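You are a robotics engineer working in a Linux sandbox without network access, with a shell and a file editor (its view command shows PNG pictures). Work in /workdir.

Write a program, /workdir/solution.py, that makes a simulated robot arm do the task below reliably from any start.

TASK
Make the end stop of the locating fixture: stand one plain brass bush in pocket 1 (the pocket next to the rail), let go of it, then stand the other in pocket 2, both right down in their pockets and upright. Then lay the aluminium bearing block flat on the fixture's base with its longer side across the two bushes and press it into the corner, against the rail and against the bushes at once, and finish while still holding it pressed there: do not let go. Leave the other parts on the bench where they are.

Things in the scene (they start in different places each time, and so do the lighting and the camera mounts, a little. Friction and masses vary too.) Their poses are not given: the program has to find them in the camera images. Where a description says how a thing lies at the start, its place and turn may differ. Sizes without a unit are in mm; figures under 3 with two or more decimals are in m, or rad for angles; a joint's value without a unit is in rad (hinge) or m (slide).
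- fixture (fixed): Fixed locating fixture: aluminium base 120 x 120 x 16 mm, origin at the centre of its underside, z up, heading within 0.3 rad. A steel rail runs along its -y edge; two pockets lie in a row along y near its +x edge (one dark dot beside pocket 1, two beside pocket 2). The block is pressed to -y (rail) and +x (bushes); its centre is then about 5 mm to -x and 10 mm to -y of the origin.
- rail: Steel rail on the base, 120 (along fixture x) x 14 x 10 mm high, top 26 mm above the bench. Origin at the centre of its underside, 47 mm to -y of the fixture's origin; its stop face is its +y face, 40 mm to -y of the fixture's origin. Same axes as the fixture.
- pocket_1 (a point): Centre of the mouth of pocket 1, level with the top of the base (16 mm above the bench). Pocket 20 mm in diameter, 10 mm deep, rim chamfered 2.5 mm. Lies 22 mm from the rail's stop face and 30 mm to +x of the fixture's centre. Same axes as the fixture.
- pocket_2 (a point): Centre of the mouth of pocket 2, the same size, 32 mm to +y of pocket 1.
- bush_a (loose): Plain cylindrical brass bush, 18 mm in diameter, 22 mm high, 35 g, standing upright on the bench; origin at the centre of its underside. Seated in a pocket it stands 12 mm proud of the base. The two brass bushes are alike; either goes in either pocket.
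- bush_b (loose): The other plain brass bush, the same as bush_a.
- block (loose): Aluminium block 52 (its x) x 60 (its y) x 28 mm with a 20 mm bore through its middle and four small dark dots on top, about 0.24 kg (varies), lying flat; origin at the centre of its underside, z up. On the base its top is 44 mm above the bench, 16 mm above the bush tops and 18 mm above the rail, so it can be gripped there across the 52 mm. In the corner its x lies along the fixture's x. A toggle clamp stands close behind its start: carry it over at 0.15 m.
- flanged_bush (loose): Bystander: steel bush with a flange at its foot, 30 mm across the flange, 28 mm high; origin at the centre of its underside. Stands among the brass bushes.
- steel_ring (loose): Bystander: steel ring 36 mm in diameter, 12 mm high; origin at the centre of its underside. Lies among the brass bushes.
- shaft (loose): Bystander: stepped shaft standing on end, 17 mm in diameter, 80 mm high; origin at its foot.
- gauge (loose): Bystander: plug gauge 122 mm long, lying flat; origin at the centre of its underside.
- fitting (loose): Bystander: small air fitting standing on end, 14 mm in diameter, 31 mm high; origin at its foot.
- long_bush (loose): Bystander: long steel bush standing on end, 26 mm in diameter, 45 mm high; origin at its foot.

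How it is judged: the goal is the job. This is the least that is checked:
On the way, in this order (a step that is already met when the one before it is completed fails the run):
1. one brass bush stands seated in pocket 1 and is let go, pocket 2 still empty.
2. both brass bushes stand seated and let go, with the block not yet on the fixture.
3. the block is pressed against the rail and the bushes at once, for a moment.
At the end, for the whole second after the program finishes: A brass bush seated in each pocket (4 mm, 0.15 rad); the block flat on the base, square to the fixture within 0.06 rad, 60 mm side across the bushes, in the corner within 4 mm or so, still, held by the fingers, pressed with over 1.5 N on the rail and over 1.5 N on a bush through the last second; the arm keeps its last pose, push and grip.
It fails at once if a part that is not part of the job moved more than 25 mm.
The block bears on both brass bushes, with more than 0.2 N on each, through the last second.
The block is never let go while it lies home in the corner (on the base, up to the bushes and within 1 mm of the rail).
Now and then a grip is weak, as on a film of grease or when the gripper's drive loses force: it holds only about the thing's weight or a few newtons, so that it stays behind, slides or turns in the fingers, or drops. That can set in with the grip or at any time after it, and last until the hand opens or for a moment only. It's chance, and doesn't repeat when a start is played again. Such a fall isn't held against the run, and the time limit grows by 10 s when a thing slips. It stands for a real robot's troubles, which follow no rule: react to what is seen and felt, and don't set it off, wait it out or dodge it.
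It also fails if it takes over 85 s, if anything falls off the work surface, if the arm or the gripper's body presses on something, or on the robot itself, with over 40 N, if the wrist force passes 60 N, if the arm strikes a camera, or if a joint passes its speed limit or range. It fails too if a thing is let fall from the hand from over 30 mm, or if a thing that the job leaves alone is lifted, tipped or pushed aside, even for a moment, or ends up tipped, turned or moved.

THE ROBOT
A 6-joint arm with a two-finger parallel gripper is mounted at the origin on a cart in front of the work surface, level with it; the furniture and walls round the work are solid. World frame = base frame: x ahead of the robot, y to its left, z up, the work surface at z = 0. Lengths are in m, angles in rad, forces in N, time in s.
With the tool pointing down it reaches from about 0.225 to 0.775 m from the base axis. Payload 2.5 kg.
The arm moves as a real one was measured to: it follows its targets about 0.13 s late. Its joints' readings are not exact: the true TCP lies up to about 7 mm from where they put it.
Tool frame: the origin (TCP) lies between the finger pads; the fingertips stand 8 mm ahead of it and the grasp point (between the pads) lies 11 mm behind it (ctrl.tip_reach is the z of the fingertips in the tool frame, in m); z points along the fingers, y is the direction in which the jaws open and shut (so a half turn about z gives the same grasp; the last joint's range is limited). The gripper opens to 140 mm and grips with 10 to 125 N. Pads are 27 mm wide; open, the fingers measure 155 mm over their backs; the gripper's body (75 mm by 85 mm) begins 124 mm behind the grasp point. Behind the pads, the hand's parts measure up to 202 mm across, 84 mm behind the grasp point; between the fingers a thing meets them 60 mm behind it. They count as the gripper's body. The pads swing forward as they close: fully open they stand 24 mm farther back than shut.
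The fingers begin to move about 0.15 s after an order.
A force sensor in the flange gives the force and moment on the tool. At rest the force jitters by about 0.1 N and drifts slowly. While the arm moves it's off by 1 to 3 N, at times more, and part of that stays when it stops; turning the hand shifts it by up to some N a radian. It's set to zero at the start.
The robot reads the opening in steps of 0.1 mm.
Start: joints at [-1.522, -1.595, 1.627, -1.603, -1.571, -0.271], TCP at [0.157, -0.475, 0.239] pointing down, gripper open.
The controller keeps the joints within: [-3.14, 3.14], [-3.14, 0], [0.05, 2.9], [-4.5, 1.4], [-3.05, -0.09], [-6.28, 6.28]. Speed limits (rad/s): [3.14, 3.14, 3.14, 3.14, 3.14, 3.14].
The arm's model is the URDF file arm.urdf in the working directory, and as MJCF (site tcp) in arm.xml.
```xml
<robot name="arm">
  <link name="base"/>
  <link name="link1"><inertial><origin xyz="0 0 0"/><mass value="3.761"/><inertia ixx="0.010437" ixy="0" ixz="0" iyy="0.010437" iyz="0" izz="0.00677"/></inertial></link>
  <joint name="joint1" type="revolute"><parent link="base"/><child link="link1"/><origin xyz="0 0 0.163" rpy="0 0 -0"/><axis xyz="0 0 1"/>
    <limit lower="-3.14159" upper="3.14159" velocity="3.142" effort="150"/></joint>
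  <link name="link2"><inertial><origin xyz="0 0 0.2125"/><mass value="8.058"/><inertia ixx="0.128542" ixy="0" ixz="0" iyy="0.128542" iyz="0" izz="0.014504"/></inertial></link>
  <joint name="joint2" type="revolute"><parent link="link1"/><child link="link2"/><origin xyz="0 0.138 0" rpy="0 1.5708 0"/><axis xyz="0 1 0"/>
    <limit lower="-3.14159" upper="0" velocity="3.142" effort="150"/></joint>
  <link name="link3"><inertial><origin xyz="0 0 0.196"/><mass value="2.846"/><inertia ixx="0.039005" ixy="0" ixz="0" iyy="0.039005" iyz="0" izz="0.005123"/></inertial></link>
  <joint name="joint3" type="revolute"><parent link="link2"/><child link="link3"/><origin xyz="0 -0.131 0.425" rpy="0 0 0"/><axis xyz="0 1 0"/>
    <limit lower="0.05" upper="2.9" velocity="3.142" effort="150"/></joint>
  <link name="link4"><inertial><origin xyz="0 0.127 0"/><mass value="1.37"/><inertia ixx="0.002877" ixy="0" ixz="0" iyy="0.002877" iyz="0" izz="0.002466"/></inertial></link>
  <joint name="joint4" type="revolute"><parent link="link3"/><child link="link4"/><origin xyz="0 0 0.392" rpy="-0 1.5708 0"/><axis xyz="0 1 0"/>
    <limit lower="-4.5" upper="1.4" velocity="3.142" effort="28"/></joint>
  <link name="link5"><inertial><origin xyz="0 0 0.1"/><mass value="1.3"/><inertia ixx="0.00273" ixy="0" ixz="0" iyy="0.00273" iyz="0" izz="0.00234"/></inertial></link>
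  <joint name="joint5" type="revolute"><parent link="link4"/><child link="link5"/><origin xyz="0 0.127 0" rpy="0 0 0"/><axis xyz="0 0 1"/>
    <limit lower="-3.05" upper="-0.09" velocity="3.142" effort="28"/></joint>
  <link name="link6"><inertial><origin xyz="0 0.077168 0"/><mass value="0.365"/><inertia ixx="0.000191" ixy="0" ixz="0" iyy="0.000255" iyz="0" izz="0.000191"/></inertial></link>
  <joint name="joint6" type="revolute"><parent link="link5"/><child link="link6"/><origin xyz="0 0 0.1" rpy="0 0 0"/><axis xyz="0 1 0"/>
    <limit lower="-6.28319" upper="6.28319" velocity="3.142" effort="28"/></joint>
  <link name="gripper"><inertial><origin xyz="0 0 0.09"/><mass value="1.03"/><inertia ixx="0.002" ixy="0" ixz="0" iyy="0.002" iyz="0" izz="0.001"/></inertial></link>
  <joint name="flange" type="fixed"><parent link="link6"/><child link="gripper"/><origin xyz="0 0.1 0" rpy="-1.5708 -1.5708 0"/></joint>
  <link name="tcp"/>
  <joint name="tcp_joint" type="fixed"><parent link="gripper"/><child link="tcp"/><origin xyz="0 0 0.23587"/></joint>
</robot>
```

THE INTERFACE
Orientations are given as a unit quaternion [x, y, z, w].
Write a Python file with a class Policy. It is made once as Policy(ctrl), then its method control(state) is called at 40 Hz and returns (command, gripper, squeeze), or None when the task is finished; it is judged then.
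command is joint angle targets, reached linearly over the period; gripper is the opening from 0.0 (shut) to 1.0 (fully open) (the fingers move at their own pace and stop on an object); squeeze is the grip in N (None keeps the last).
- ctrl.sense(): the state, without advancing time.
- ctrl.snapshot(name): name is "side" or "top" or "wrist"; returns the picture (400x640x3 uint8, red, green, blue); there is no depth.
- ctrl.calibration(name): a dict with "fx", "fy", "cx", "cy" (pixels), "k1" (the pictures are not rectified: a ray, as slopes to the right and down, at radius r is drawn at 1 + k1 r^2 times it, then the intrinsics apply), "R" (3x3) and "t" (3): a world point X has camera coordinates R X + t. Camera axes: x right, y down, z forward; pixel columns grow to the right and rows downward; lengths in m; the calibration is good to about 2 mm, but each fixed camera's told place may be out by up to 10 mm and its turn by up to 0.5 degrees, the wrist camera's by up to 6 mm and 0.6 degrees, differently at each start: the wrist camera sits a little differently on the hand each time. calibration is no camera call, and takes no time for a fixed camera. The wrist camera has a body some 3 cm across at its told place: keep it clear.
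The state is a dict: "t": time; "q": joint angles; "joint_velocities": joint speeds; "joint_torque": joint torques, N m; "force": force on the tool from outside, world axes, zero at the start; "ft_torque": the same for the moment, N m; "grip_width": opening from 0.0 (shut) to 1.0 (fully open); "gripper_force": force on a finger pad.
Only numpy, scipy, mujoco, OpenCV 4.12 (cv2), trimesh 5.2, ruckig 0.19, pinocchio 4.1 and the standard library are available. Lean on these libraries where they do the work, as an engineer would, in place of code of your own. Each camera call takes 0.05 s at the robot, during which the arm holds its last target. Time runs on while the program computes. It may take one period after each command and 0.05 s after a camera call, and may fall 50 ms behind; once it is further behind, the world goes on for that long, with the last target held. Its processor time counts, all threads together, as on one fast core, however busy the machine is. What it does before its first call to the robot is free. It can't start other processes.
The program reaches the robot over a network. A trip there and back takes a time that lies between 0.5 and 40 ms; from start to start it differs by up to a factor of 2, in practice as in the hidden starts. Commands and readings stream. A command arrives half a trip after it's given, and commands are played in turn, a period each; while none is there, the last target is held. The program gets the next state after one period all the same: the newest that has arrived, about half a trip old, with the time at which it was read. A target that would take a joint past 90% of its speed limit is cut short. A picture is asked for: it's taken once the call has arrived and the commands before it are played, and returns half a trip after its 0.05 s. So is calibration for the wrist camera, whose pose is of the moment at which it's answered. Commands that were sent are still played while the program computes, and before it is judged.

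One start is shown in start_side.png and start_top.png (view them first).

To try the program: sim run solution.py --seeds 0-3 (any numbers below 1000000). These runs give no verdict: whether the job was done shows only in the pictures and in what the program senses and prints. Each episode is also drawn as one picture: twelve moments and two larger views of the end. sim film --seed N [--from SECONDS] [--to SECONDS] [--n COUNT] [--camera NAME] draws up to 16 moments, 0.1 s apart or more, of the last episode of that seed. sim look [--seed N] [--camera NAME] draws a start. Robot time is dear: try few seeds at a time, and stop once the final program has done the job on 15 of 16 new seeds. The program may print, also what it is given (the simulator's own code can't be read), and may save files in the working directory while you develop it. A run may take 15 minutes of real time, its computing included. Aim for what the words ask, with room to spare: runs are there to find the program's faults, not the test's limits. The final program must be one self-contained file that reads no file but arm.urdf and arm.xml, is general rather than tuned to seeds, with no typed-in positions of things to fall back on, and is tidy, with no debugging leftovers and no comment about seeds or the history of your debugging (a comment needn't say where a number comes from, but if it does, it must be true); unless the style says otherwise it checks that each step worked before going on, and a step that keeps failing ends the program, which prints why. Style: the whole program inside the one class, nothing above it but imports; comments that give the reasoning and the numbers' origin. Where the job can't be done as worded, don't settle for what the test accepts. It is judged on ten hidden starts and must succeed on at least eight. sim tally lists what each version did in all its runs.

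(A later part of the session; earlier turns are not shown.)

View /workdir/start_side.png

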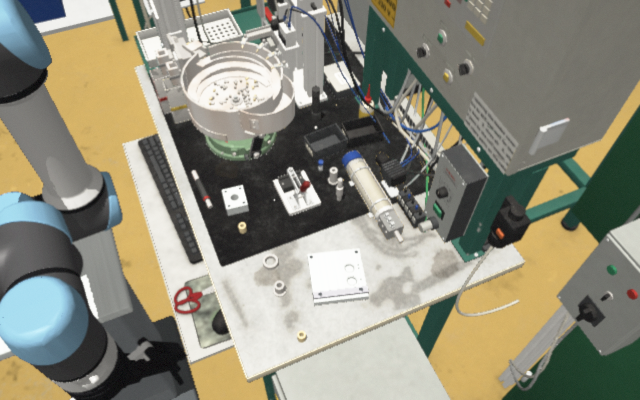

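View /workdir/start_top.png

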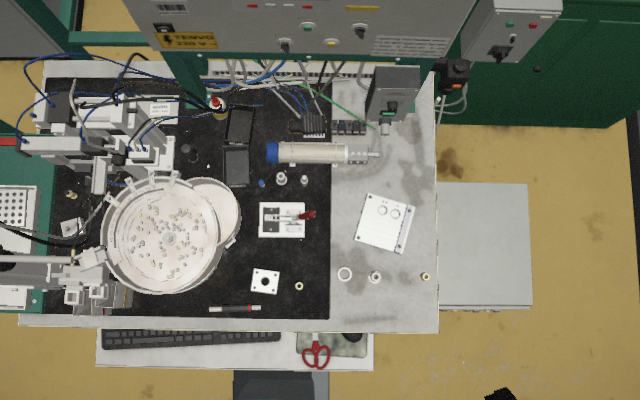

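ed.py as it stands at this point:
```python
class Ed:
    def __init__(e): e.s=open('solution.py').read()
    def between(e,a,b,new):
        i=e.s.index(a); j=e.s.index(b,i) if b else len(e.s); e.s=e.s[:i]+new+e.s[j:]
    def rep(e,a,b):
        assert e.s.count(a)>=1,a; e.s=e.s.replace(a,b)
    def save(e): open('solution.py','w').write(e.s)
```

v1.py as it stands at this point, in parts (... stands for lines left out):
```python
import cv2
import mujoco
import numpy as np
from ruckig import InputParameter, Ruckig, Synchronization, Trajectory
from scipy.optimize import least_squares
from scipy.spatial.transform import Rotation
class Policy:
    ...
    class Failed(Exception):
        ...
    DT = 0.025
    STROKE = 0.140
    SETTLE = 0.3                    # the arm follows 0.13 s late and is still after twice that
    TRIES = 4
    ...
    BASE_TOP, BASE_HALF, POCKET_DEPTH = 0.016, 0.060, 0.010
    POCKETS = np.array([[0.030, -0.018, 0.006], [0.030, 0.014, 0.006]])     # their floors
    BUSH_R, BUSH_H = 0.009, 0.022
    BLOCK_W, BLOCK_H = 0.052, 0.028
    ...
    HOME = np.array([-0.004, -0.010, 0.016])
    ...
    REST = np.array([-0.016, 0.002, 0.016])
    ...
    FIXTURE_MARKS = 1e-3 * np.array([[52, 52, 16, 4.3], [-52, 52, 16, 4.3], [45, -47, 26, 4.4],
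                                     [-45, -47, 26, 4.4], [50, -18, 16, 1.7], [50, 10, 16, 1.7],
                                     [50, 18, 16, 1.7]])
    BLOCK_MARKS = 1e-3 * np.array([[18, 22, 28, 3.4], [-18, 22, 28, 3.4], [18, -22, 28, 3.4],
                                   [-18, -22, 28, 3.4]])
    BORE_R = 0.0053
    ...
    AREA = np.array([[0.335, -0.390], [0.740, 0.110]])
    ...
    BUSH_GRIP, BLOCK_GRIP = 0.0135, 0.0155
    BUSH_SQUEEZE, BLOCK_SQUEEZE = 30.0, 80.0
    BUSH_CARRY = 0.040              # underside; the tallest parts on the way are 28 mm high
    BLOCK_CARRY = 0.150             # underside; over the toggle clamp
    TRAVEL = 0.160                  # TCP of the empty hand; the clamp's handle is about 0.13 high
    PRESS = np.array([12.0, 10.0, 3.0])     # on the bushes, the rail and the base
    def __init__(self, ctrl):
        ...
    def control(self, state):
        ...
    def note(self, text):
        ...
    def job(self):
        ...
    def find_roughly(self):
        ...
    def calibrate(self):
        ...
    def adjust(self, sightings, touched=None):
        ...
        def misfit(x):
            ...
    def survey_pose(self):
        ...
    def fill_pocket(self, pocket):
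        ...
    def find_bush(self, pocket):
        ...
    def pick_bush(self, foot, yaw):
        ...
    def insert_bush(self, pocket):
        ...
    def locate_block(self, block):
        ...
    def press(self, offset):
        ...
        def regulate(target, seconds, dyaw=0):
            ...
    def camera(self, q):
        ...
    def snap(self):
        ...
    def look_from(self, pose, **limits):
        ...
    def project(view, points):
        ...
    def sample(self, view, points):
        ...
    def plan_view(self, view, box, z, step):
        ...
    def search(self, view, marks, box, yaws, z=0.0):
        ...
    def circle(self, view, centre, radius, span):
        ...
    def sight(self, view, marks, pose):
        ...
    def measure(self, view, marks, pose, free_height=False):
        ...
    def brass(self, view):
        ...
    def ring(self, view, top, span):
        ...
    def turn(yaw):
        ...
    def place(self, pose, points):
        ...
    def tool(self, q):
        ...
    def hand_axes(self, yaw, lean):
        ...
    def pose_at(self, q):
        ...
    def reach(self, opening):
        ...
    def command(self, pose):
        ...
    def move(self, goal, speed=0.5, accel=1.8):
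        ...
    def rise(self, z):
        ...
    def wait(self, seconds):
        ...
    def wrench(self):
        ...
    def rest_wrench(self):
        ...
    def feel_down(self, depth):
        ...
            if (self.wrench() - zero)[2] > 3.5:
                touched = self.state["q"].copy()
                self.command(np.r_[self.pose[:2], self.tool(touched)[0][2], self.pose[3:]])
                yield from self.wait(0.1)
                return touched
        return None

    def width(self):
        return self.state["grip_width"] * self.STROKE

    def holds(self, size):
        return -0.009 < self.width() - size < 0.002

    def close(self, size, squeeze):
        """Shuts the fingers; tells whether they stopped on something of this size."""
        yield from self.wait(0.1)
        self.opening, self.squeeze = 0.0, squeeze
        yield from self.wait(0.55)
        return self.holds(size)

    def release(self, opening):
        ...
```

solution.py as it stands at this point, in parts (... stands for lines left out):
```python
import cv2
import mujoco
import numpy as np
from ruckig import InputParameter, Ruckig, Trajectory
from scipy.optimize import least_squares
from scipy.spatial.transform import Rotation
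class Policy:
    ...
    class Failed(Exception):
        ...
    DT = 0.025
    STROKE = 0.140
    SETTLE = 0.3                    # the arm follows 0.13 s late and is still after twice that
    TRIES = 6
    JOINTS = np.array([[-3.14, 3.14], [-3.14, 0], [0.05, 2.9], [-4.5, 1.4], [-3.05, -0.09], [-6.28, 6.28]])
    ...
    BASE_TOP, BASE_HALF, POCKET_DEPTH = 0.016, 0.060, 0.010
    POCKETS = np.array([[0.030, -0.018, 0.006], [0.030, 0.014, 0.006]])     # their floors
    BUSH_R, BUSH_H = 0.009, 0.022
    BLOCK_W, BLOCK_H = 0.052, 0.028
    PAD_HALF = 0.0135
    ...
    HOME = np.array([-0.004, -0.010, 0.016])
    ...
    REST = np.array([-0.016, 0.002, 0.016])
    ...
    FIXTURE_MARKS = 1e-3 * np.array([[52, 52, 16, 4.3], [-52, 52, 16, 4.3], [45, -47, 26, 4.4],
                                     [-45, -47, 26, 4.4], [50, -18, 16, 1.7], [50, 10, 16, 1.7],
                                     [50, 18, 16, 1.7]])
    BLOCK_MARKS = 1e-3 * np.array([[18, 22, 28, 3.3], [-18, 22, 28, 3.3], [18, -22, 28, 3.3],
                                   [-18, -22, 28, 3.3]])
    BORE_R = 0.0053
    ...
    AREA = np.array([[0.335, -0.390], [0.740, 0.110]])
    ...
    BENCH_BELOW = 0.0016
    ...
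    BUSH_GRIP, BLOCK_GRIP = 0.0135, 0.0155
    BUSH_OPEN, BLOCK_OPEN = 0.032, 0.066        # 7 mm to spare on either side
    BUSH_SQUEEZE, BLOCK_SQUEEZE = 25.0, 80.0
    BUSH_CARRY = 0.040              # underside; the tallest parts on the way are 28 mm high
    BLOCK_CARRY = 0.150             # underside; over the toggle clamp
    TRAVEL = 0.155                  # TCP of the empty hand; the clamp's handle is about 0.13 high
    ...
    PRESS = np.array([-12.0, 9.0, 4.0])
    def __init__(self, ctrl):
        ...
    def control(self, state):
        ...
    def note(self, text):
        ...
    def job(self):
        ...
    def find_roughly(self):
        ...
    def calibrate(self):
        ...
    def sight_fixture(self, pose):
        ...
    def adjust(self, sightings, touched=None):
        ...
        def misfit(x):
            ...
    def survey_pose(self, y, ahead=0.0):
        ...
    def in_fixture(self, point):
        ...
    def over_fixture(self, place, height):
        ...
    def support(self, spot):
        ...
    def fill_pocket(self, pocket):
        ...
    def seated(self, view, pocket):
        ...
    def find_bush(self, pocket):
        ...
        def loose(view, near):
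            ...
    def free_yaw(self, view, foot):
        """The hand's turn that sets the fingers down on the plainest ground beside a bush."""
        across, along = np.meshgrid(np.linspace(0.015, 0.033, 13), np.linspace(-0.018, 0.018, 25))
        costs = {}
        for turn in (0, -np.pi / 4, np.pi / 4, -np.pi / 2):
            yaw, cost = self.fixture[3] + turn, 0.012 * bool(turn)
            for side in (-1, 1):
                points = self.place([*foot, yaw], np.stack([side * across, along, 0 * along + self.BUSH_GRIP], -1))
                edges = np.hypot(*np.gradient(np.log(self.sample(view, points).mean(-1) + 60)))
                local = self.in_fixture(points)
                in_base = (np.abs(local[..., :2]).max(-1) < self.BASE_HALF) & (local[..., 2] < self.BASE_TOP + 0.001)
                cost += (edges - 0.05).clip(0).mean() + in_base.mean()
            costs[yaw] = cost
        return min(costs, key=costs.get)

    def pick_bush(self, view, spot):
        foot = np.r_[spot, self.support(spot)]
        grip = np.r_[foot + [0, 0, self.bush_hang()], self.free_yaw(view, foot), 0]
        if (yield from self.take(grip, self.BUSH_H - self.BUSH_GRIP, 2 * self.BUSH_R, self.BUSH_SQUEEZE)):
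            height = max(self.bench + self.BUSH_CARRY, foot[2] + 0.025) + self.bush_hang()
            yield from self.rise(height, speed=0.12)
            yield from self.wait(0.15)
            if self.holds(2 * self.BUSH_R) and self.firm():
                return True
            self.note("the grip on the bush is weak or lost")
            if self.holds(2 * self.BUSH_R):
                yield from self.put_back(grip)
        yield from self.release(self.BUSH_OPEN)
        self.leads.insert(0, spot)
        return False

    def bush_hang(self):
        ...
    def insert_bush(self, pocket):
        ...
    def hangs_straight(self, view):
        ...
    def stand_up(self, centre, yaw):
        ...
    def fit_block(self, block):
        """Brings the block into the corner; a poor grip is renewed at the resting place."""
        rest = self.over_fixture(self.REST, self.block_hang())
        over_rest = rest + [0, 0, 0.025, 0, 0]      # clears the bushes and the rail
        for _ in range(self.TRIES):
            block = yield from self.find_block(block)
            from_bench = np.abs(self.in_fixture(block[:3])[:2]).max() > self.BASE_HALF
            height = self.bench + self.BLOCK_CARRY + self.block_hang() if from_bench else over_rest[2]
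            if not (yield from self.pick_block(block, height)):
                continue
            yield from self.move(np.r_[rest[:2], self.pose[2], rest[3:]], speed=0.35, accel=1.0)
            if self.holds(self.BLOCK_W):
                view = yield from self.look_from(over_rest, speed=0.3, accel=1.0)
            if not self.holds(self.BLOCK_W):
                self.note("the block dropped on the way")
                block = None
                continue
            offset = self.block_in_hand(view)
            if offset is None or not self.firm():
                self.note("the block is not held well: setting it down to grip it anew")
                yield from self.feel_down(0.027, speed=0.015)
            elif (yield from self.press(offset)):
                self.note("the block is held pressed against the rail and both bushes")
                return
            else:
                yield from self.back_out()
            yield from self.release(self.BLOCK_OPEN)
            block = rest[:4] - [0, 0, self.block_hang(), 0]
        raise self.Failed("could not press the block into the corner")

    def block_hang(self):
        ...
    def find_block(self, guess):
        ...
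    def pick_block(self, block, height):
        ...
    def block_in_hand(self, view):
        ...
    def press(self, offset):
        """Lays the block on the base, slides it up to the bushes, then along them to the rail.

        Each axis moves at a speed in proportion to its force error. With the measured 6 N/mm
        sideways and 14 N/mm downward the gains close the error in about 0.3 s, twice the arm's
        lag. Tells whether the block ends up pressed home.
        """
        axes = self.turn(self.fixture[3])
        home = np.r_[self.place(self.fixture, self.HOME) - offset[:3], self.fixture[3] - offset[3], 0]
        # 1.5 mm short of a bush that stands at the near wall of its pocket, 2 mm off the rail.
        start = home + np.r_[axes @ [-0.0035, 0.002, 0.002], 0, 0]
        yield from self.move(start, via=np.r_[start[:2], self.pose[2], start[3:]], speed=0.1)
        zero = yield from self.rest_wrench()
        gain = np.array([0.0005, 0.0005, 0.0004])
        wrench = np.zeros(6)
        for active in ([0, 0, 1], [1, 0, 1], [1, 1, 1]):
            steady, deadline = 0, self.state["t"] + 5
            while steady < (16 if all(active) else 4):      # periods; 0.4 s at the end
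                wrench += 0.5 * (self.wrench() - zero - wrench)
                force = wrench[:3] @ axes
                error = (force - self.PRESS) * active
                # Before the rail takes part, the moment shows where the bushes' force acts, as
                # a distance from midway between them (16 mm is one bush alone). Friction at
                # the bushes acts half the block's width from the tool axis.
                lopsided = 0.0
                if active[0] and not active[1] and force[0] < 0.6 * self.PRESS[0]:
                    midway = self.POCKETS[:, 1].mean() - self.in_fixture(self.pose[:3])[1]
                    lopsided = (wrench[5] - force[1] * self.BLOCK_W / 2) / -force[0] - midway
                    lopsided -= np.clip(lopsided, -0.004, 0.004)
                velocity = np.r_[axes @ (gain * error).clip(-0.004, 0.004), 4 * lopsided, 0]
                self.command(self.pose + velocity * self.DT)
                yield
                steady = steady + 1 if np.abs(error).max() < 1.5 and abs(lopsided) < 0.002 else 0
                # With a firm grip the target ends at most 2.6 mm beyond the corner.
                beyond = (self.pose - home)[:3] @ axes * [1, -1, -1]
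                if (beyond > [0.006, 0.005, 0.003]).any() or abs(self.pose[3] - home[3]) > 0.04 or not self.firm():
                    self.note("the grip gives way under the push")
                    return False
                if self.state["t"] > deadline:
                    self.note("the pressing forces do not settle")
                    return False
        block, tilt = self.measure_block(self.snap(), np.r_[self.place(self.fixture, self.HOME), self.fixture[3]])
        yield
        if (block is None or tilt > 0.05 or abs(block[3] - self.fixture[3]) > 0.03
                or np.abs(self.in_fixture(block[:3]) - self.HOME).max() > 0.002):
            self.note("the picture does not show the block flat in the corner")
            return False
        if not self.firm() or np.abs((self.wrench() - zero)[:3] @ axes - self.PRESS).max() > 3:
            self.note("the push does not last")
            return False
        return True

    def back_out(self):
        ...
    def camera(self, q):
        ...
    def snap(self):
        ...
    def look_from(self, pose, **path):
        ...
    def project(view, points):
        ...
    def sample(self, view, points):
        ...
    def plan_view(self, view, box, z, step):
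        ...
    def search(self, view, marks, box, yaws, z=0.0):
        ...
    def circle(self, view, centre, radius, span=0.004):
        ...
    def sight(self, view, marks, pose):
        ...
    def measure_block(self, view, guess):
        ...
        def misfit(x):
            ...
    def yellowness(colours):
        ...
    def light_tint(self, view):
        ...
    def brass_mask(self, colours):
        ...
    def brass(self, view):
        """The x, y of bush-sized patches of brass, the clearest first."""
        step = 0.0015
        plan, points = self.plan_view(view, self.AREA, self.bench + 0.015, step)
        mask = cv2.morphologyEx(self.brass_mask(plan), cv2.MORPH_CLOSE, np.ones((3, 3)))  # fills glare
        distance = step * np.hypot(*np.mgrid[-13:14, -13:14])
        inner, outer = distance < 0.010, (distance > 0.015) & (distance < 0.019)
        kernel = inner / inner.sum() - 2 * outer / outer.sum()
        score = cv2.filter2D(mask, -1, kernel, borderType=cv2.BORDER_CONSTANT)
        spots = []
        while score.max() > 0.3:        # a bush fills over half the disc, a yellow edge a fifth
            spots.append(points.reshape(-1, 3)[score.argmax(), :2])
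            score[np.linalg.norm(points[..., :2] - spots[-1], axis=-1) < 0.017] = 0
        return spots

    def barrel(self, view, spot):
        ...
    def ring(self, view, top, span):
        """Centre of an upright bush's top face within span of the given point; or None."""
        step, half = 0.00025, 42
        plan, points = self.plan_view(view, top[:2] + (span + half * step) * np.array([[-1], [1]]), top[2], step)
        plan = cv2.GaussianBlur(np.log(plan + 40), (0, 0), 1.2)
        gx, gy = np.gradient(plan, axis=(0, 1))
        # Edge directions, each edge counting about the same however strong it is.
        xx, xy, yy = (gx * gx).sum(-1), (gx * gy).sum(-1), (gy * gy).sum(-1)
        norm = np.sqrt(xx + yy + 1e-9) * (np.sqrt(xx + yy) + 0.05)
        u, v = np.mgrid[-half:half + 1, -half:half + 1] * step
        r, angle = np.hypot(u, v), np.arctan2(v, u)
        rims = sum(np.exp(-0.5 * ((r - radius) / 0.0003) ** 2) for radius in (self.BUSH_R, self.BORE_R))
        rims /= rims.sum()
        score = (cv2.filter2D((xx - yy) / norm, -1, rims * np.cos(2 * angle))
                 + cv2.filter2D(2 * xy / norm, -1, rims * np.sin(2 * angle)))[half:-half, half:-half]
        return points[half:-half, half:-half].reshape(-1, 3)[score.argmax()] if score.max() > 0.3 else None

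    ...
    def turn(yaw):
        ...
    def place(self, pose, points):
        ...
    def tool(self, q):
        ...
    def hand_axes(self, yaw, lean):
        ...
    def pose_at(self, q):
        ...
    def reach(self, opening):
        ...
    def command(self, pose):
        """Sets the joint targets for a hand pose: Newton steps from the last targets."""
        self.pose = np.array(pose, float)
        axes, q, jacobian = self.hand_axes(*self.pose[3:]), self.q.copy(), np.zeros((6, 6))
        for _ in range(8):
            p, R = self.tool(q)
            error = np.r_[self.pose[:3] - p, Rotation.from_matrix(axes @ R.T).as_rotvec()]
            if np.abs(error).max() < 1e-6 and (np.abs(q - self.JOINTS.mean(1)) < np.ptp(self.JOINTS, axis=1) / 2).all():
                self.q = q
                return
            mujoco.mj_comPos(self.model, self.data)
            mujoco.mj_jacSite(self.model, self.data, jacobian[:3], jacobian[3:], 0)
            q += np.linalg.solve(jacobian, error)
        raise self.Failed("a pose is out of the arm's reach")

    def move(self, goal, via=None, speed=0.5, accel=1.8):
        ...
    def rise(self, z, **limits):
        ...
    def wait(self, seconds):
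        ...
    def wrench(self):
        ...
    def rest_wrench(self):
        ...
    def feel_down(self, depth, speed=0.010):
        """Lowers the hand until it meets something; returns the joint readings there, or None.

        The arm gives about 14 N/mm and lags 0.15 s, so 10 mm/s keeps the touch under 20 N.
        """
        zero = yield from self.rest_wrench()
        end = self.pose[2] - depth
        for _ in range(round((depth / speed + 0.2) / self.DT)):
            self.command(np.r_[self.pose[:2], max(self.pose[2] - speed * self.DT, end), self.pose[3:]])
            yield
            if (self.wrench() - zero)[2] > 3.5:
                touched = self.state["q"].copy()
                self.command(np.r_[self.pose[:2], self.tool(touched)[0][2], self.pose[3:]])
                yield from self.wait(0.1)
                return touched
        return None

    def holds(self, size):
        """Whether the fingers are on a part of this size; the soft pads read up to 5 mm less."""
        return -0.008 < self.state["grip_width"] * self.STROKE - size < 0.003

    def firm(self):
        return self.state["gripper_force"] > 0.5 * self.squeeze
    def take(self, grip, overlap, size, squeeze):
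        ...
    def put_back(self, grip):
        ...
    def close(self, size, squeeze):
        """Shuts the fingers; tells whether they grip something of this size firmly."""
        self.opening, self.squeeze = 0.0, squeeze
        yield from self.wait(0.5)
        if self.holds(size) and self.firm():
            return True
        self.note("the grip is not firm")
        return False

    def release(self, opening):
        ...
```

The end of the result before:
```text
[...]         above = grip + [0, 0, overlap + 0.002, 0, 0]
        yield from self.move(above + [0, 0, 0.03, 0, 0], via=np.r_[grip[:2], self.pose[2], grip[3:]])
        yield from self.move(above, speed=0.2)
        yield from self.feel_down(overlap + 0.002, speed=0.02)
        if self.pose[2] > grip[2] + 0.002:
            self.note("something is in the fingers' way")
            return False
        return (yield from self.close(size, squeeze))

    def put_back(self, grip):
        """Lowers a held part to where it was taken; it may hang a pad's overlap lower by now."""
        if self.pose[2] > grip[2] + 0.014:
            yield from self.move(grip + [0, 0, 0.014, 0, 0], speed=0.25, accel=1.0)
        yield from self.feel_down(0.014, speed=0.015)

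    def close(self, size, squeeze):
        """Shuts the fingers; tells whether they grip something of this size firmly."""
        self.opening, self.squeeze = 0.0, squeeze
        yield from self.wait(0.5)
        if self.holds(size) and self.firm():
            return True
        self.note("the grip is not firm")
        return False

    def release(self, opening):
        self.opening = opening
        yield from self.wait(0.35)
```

```bash
cd /workdir; python - <<'E'
from ed import *
e=Ed()
e.rep("if self.holds(size) and self.firm():","# The soft pads were seen to read up to 4.3 mm less than a part's size.\n        if -0.008 < self.width() - size < 0.003 and self.firm():")
e.rep("self.holds(2 * self.BUSH_R)","self.loaded()"); e.rep("self.holds(self.BLOCK_W)","self.loaded()")
e.between("    def holds(","    def firm(",'''    def width(self):
        return self.state["grip_width"] * self.STROKE

    def loaded(self):
        """Whether anything keeps the shut fingers apart; if so they must not open in the air."""
        return self.width() > 0.006

''')
e.rep('''                yield from self.wait(0.1)
                return touched
''','''                # Through the lag a real contact goes on rising for a moment; noise does not.
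                peak = 0.0
                for _ in range(4):
                    yield
                    peak = max(peak, (self.wrench() - zero)[2])
                if peak > 5:
                    return touched
''')
e.rep('''        for _ in range(round((depth / speed + 0.2) / self.DT)):
            self.command(np.r_[self.pose[:2], max(self.pose[2] - speed * self.DT, end), self.pose[3:]])
''','''        for _ in range(round((depth / speed + 0.2) / self.DT)):     # 0.2 s for the arm to catch up
            self.command(np.r_[self.pose[:2], max(self.pose[2] - speed * self.DT, end), self.pose[3:]])
''')
e.rep("With a firm grip the target ends at most 2.6 mm beyond the corner.","With a firm grip the target was seen to end at most 2.6 mm beyond the corner.")
e.rep('''            if np.abs(error).max() < 1e-6 and (np.abs(q - self.JOINTS.mean(1)) < np.ptp(self.JOINTS, axis=1) / 2).all():
''','''            if np.abs(error).max() < 1e-6 and (q == q.clip(*self.JOINTS.T)).all():
''')
e.rep("            if self.loaded() and self.firm() and (lifted is None or lifted[2] > block[2] + 0.014):\n","""            # A block that lay aslant may not be measurable here; it is laid flat on the base later.
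            if self.loaded() and self.firm() and (lifted is None or lifted[2] > block[2] + 0.014):
""")
e.rep("        return points[half:-half, half:-half].reshape(-1, 3)[score.argmax()] if score.max() > 0.3 else None","""        if score.max() < 0.3:           # upright bushes were seen to score over 0.4, all else under 0.25
            return None
        return points[half:-half, half:-half].reshape(-1, 3)[score.argmax()]""".replace("over 0.4, all else under 0.25","over 0.4, lying ones under 0.2"))
e.rep("# a bush fills over half the disc, a yellow edge a fifth","# a bush fills half the disc or more, a yellow edge a fifth")
e.rep("        for turn in (0, -np.pi / 4, np.pi / 4, -np.pi / 2):\n","        for turn in (0, -np.pi / 4, np.pi / 4, -np.pi / 2):\n            # Turning takes time, so it must gain more than the bench's own texture would.\n")
e.save()
E
awk 'length>120{print FILENAME": "FNR}' solution.py; sed -n 283,500p solution.py; sim run solution.py --seeds 100-107
```

```text
solution.py: 573

    def bush_hang(self):
        """Height of the TCP above a held bush's foot."""
        return self.BUSH_GRIP + self.reach(2 * self.BUSH_R)

    def insert_bush(self, pocket):
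        """Carries the held bush to a pocket and seats it; tells whether it stands there."""
        seat = self.over_fixture(self.POCKETS[pocket], self.bush_hang())
        over = np.r_[seat[:2], self.pose[2], seat[3:]]
        # Along the bench first and then outward, which keeps the hand away from the clamp. Low
        # and slow, so that a bush that slips out does not go far.
        corner = (over + self.pose) / 2
        if self.pose[1] > over[1]:
            corner[:2] = self.pose[0], over[1]
        view = yield from self.look_from(over, via=corner, speed=0.2, accel=0.8)
        if not self.loaded():
            self.note("the bush dropped on the way")
            self.leads = []
            return False
        straight = self.hangs_straight(view)
        if not straight:
            self.note("the bush has moved in the fingers: setting it down to grip it anew")
            seat = self.over_fixture(self.REST, self.bush_hang())
            yield from self.move(np.r_[seat[:2], self.pose[2], seat[3:]], speed=0.1)
        yield from self.move(seat + [0, 0, self.POCKET_DEPTH + 0.004, 0, 0], speed=0.1)
        # If the bush is not felt within 2.5 mm past its seat it has slid up the pads and is down.
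        yield from self.feel_down(self.POCKET_DEPTH + 0.0065)
        yield from self.release(self.BUSH_OPEN)
        if straight:
            view = yield from self.look_from(seat + [0, 0, 0.05, 0, 0], speed=0.2)
            if self.seated(view, pocket):
                return True
            self.note("the bush is not seated")
        self.leads.insert(0, seat[:2])
        return False

    def hangs_straight(self, view):
        """Whether the held bush's top and foot are both on the tool axis, to about the pocket's play.

        It may have slid, or have stood aslant on the mat's edge, which the soft pads do not right.
        """
        foot = self.pose[:3] - [0, 0, self.bush_hang()]
        top = self.ring(view, foot + [0, 0, self.BUSH_H], 0.005)
        across, along = np.meshgrid(np.linspace(-0.007, 0.007, 57), np.arange(-0.015, -0.003, 0.0002))
        points = self.place([*foot, self.pose[3]], np.stack([across, along, 0 * along], -1))
        mask = self.brass_mask(self.sample(view, points)) > 0.5
        rows = mask.sum(1) > 12
        if top is None or not rows.any():
            return False
        # The foot's rim is the first brass on the camera's side; on straight bushes it was
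        # measured 8.6 mm from the axis.
        rim = along[rows.argmax(), 0]
        aside = across[mask & (np.abs(along - rim - 0.001) < 0.0011)].mean()
        return np.linalg.norm((top - foot)[:2]) < 0.0018 and abs(rim + 0.0086) < 0.0014 and abs(aside) < 0.0013

    def stand_up(self, centre, yaw):
        """Stands a toppled bush on the base: grips it leaning 35 degrees one way along its axis
        and sets it down leaning 55 degrees the other way."""
        self.note("the bush lies on its side: standing it up")
        lean = np.radians(35)
        # Of the axis's two ends, lean toward the one that is away from the tall equipment,
        # which stands ahead and to the left.
        if self.turn(yaw)[:2, 1] @ [0.4, 1] > 0:
            yaw -= np.pi * np.sign(yaw)
        # The TCP from the bush's centre, along its axis and up, such that the pads' lower
        # corners clear the ground by 1.5 mm while it lies and by 2 mm when it stands.
        reach = self.reach(2 * self.BUSH_R)
        along = self.PAD_HALF * np.cos(lean) - self.BUSH_H / 2 + 0.002 + reach * np.sin(lean)
        up = self.PAD_HALF * np.sin(lean) - self.BUSH_R + 0.0015 + reach * np.cos(lean)
        grip = np.r_[self.place([*centre, yaw], np.array([0, along, up])), yaw, -lean]
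        self.opening = self.BUSH_OPEN
        yield from self.move(np.r_[grip[:2], self.TRAVEL, grip[3:]])
        yield from self.move(grip + [0, 0, 0.018, 0, 0], speed=0.25)
        yield from self.feel_down(0.024)
        self.leads.insert(0, centre[:2])
        if self.pose[2] > grip[2] + 0.002:
            self.note("something is in the fingers' way")
        else:
            yield from self.rise(self.pose[2] + 0.0015)
            if (yield from self.close(2 * self.BUSH_R, self.BUSH_SQUEEZE)):
                stand = self.over_fixture(self.REST + [0, -up, 0], self.BUSH_H / 2 + along)
                stand[4] = np.pi / 2 - lean
                yield from self.rise(0.09, speed=0.2)
                yield from self.move(np.r_[stand[:2], self.pose[2], stand[3:]], speed=0.2)
                self.leads = []
                if self.loaded():
                    yield from self.move(stand + [0, 0, 0.006, 0, 0], speed=0.15)
                    yield from self.feel_down(0.010)
                    self.leads = [self.place(self.fixture, self.REST)[:2]]
        yield from self.release(self.BUSH_OPEN)
        yield from self.rise(self.pose[2] + 0.05)

    # ---------------------------------------------------------------- block

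    def fit_block(self, block):
        """Brings the block into the corner; a poor grip is renewed at the resting place."""
        rest = self.over_fixture(self.REST, self.block_hang())
        over_rest = rest + [0, 0, 0.025, 0, 0]      # clears the bushes and the rail
        for _ in range(self.TRIES):
            block = yield from self.find_block(block)
            from_bench = np.abs(self.in_fixture(block[:3])[:2]).max() > self.BASE_HALF
            height = self.bench + self.BLOCK_CARRY + self.block_hang() if from_bench else over_rest[2]
            if not (yield from self.pick_block(block, height)):
                continue
            yield from self.move(np.r_[rest[:2], self.pose[2], rest[3:]], speed=0.35, accel=1.0)
            if self.loaded():
                view = yield from self.look_from(over_rest, speed=0.3, accel=1.0)
            if not self.loaded():
                self.note("the block dropped on the way")
                block = None
                continue
            offset = self.block_in_hand(view)
            if offset is None or not self.firm():
                self.note("the block is not held well: setting it down to grip it anew")
                yield from self.feel_down(0.027, speed=0.015)
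            elif (yield from self.press(offset)):
                self.note("the block is held pressed against the rail and both bushes")
                return
            else:
                yield from self.back_out()
            yield from self.release(self.BLOCK_OPEN)
            block = rest[:4] - [0, 0, self.block_hang(), 0]
        raise self.Failed("could not press the block into the corner")

    def block_hang(self):
        """Height of the TCP above the held block's underside."""
        return self.BLOCK_GRIP + self.reach(self.BLOCK_W)

    def find_block(self, guess):
        """Measures the block from above a guess of its pose, or else after searching the bench."""
        any_yaw = np.arange(-1.56, 1.57, 0.06)
        surveys = [self.survey_pose(self.AREA[:, 1].mean()), self.survey_pose(self.fixture[1], 0.13)]
        yield from self.rise(self.TRAVEL)
        while guess is not None or surveys:
            if guess is None:
                self.opening = self.STROKE
                view = yield from self.look_from(surveys.pop(0))
                match = self.search(view, self.BLOCK_MARKS, self.AREA, any_yaw, self.bench + self.BASE_TOP / 2)
                guess, _ = self.measure_block(view, match)      # rules out chance matches
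                continue
            self.opening = self.BLOCK_OPEN
            view = yield from self.look_from([*guess[:2], self.TRAVEL, guess[3], 0])
            guess = self.search(view, self.BLOCK_MARKS, guess[:2] + [[-0.035], [0.035]],
                                guess[3] + np.arange(-0.3, 0.31, 0.04), guess[2])
            block, tilt = self.measure_block(view, guess)
            if block is not None:
                return block
            guess = None
        raise self.Failed("the block cannot be seen lying with its dots up")

    def pick_block(self, block, height):
        """Grips the block and lifts the hand to this height; tells whether the block came along."""
        grip = np.r_[block[:3] + [0, 0, self.block_hang()], block[3], 0]
        if (yield from self.take(grip, self.BLOCK_H - self.BLOCK_GRIP, self.BLOCK_W, self.BLOCK_SQUEEZE)):
            # A short trial lift first, from which a slipping block has not far to fall.
            view = yield from self.look_from(grip + [0, 0, 0.018, 0, 0], speed=0.1)
            lifted, _ = self.measure_block(view, self.pose[:4] - [0, 0, self.block_hang(), 0])
            # A block that lay aslant may not be measurable here; it is laid flat on the base later.
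            if self.loaded() and self.firm() and (lifted is None or lifted[2] > block[2] + 0.014):
                yield from self.rise(height, speed=0.3, accel=1.0)
                if self.loaded() and self.firm():
                    return True
            self.note("the grip on the block is weak or lost")
            if self.loaded():
                yield from self.put_back(grip)
        yield from self.release(self.BLOCK_OPEN)
        return False

    def block_in_hand(self, view):
        """The held block's pose less the hand's; None unless it is level and where it was gripped."""
        expected = self.pose[:4] - [0, 0, self.block_hang(), 0]
        block, tilt = self.measure_block(view, expected)
        if block is None or tilt > 0.04 or np.linalg.norm((block - expected)[:3]) > 0.004:
            return None
        return block - self.pose[:4]

    def press(self, offset):
        """Lays the block on the base, slides it up to the bushes, then along them to the rail.

        Each axis moves at a speed in proportion to its force error. With the measured 6 N/mm
        sideways and 14 N/mm downward the gains close the error in about 0.3 s, twice the arm's
        lag. Tells whether the block ends up pressed home.
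        """
        axes = self.turn(self.fixture[3])
        home = np.r_[self.place(self.fixture, self.HOME) - offset[:3], self.fixture[3] - offset[3], 0]
        # 1.5 mm short of a bush that stands at the near wall of its pocket, 2 mm off the rail.
        start = home + np.r_[axes @ [-0.0035, 0.002, 0.002], 0, 0]
        yield from self.move(start, via=np.r_[start[:2], self.pose[2], start[3:]], speed=0.1)
        zero = yield from self.rest_wrench()
        gain = np.array([0.0005, 0.0005, 0.0004])
        wrench = np.zeros(6)
        for active in ([0, 0, 1], [1, 0, 1], [1, 1, 1]):
            steady, deadline = 0, self.state["t"] + 5
            while steady < (16 if all(active) else 4):      # periods; 0.4 s at the end
                wrench += 0.5 * (self.wrench() - zero - wrench)
                force = wrench[:3] @ axes
                error = (force - self.PRESS) * active
                # Before the rail takes part, the moment shows where the bushes' force acts, as
                # a distance from midway between them (16 mm is one bush alone). Friction at
                # the bushes acts half the block's width from the tool axis.
                lopsided = 0.0
                if active[0] and not active[1] and force[0] < 0.6 * self.PRESS[0]:
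                    midway = self.POCKETS[:, 1].mean() - self.in_fixture(self.pose[:3])[1]
                    lopsided = (wrench[5] - force[1] * self.BLOCK_W / 2) / -force[0] - midway
                    lopsided -= np.clip(lopsided, -0.004, 0.004)
                velocity = np.r_[axes @ (gain * error).clip(-0.004, 0.004), 4 * lopsided, 0]
                self.command(self.pose + velocity * self.DT)
                yield
                steady = steady + 1 if np.abs(error).max() < 1.5 and abs(lopsided) < 0.002 else 0
                # With a firm grip the target was seen to end at most 2.6 mm beyond the corner.
                beyond = (self.pose - home)[:3] @ axes * [1, -1, -1]
                if (beyond > [0.006, 0.005, 0.003]).any() or abs(self.pose[3] - home[3]) > 0.04 or not self.firm():
                    self.note("the grip gives way under the push")
                    return False
                if self.state["t"] > deadline:
                    self.note("the pressing forces do not settle")
                    return False
        block, tilt = self.measure_block(self.snap(), np.r_[self.place(self.fixture, self.HOME), self.fixture[3]])
seed 100: ran (44.66 s)
  peaks (forces smoothed over 0.04 s; joint_speed as a share of its limit): {'wrist_N': 16.12, 'joint_speed': 0.71}
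  printed:
     18.0 s  a bush is seated in pocket 1
     28.5 s  a bush is seated in pocket 2
     43.4 s  the block is held pressed against the rail and both bushes
seed 101: ran (43.63 s)
  peaks (forces smoothed over 0.04 s; joint_speed as a share of its limit): {'wrist_N': 16.05, 'joint_speed': 0.71}
  printed:
     16.8 s  a bush is seated in pocket 1
     27.7 s  a bush is seated in pocket 2
     42.3 s  the block is held pressed against the rail and both bushes
seed 102: ran (42.7 s)
  peaks (forces smoothed over 0.04 s; joint_speed as a share of its limit): {'wrist_N': 17.54, 'joint_speed': 0.74}
  printed:
     16.9 s  a bush is seated in pocket 1
     26.7 s  a bush is seated in pocket 2
     41.4 s  the block is held pressed against the rail and both bushes
seed 103: ran (43.82 s, 0.05 s of it while the program computed)
  peaks (forces smoothed over 0.04 s; joint_speed as a share of its limit): {'wrist_N': 15.81, 'joint_speed': 0.72}
  printed:
     17.7 s  a bush is seated in pocket 1
     27.9 s  a bush is seated in pocket 2
     42.5 s  the block is held pressed against the rail and both bushes
seed 104: ran (41.96 s)
  peaks (forces smoothed over 0.04 s; joint_speed as a share of its limit): {'wrist_N': 14.9, 'joint_speed': 0.74}
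  printed:
     16.0 s  a bush is seated in pocket 1
     26.4 s  a bush is seated in pocket 2
     40.6 s  the block is held pressed against the rail and both bushes
seed 105: ran (44.17 s, 0.05 s of it while the program computed)
  peaks (forces smoothed over 0.04 s; joint_speed as a share of its limit): {'wrist_N': 15.37, 'joint_speed': 0.75}
  printed:
     17.9 s  a bush is seated in pocket 1
     28.4 s  a bush is seated in pocket 2
     42.9 s  the block is held pressed against the rail and both bushes
seed 106: ran (43.18 s)
  peaks (forces smoothed over 0.04 s; joint_speed as a share of its limit): {'wrist_N': 16.93, 'joint_speed': 0.73}
  printed:
     16.5 s  a bush is seated in pocket 1
     27.1 s  a bush is seated in pocket 2
     41.9 s  the block is held pressed against the rail and both bushes
seed 107: ran (43.24 s)
  peaks (forces smoothed over 0.04 s; joint_speed as a share of its limit): {'wrist_N': 18.68, 'joint_speed': 0.73}
  printed:
     17.5 s  a bush is seated in pocket 1
     27.3 s  a bush is seated in pocket 2
     41.9 s  the block is held pressed against the rail and both bushes
seed 100 drawn, picture: /workdir/pics/film_46_100.png
seed 101 drawn, picture: /workdir/pics/film_46_101.png
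seed 102 drawn, picture: /workdir/pics/film_46_102.png
seed 103 drawn, picture: /workdir/pics/film_46_103.png
seed 104 drawn, picture: /workdir/pics/film_46_104.png
seed 105 drawn, picture: /workdir/pics/film_46_105.png
seed 106 drawn, picture: /workdir/pics/film_46_106.png
seed 107 drawn, picture: /workdir/pics/film_46_107.png
8 run
```

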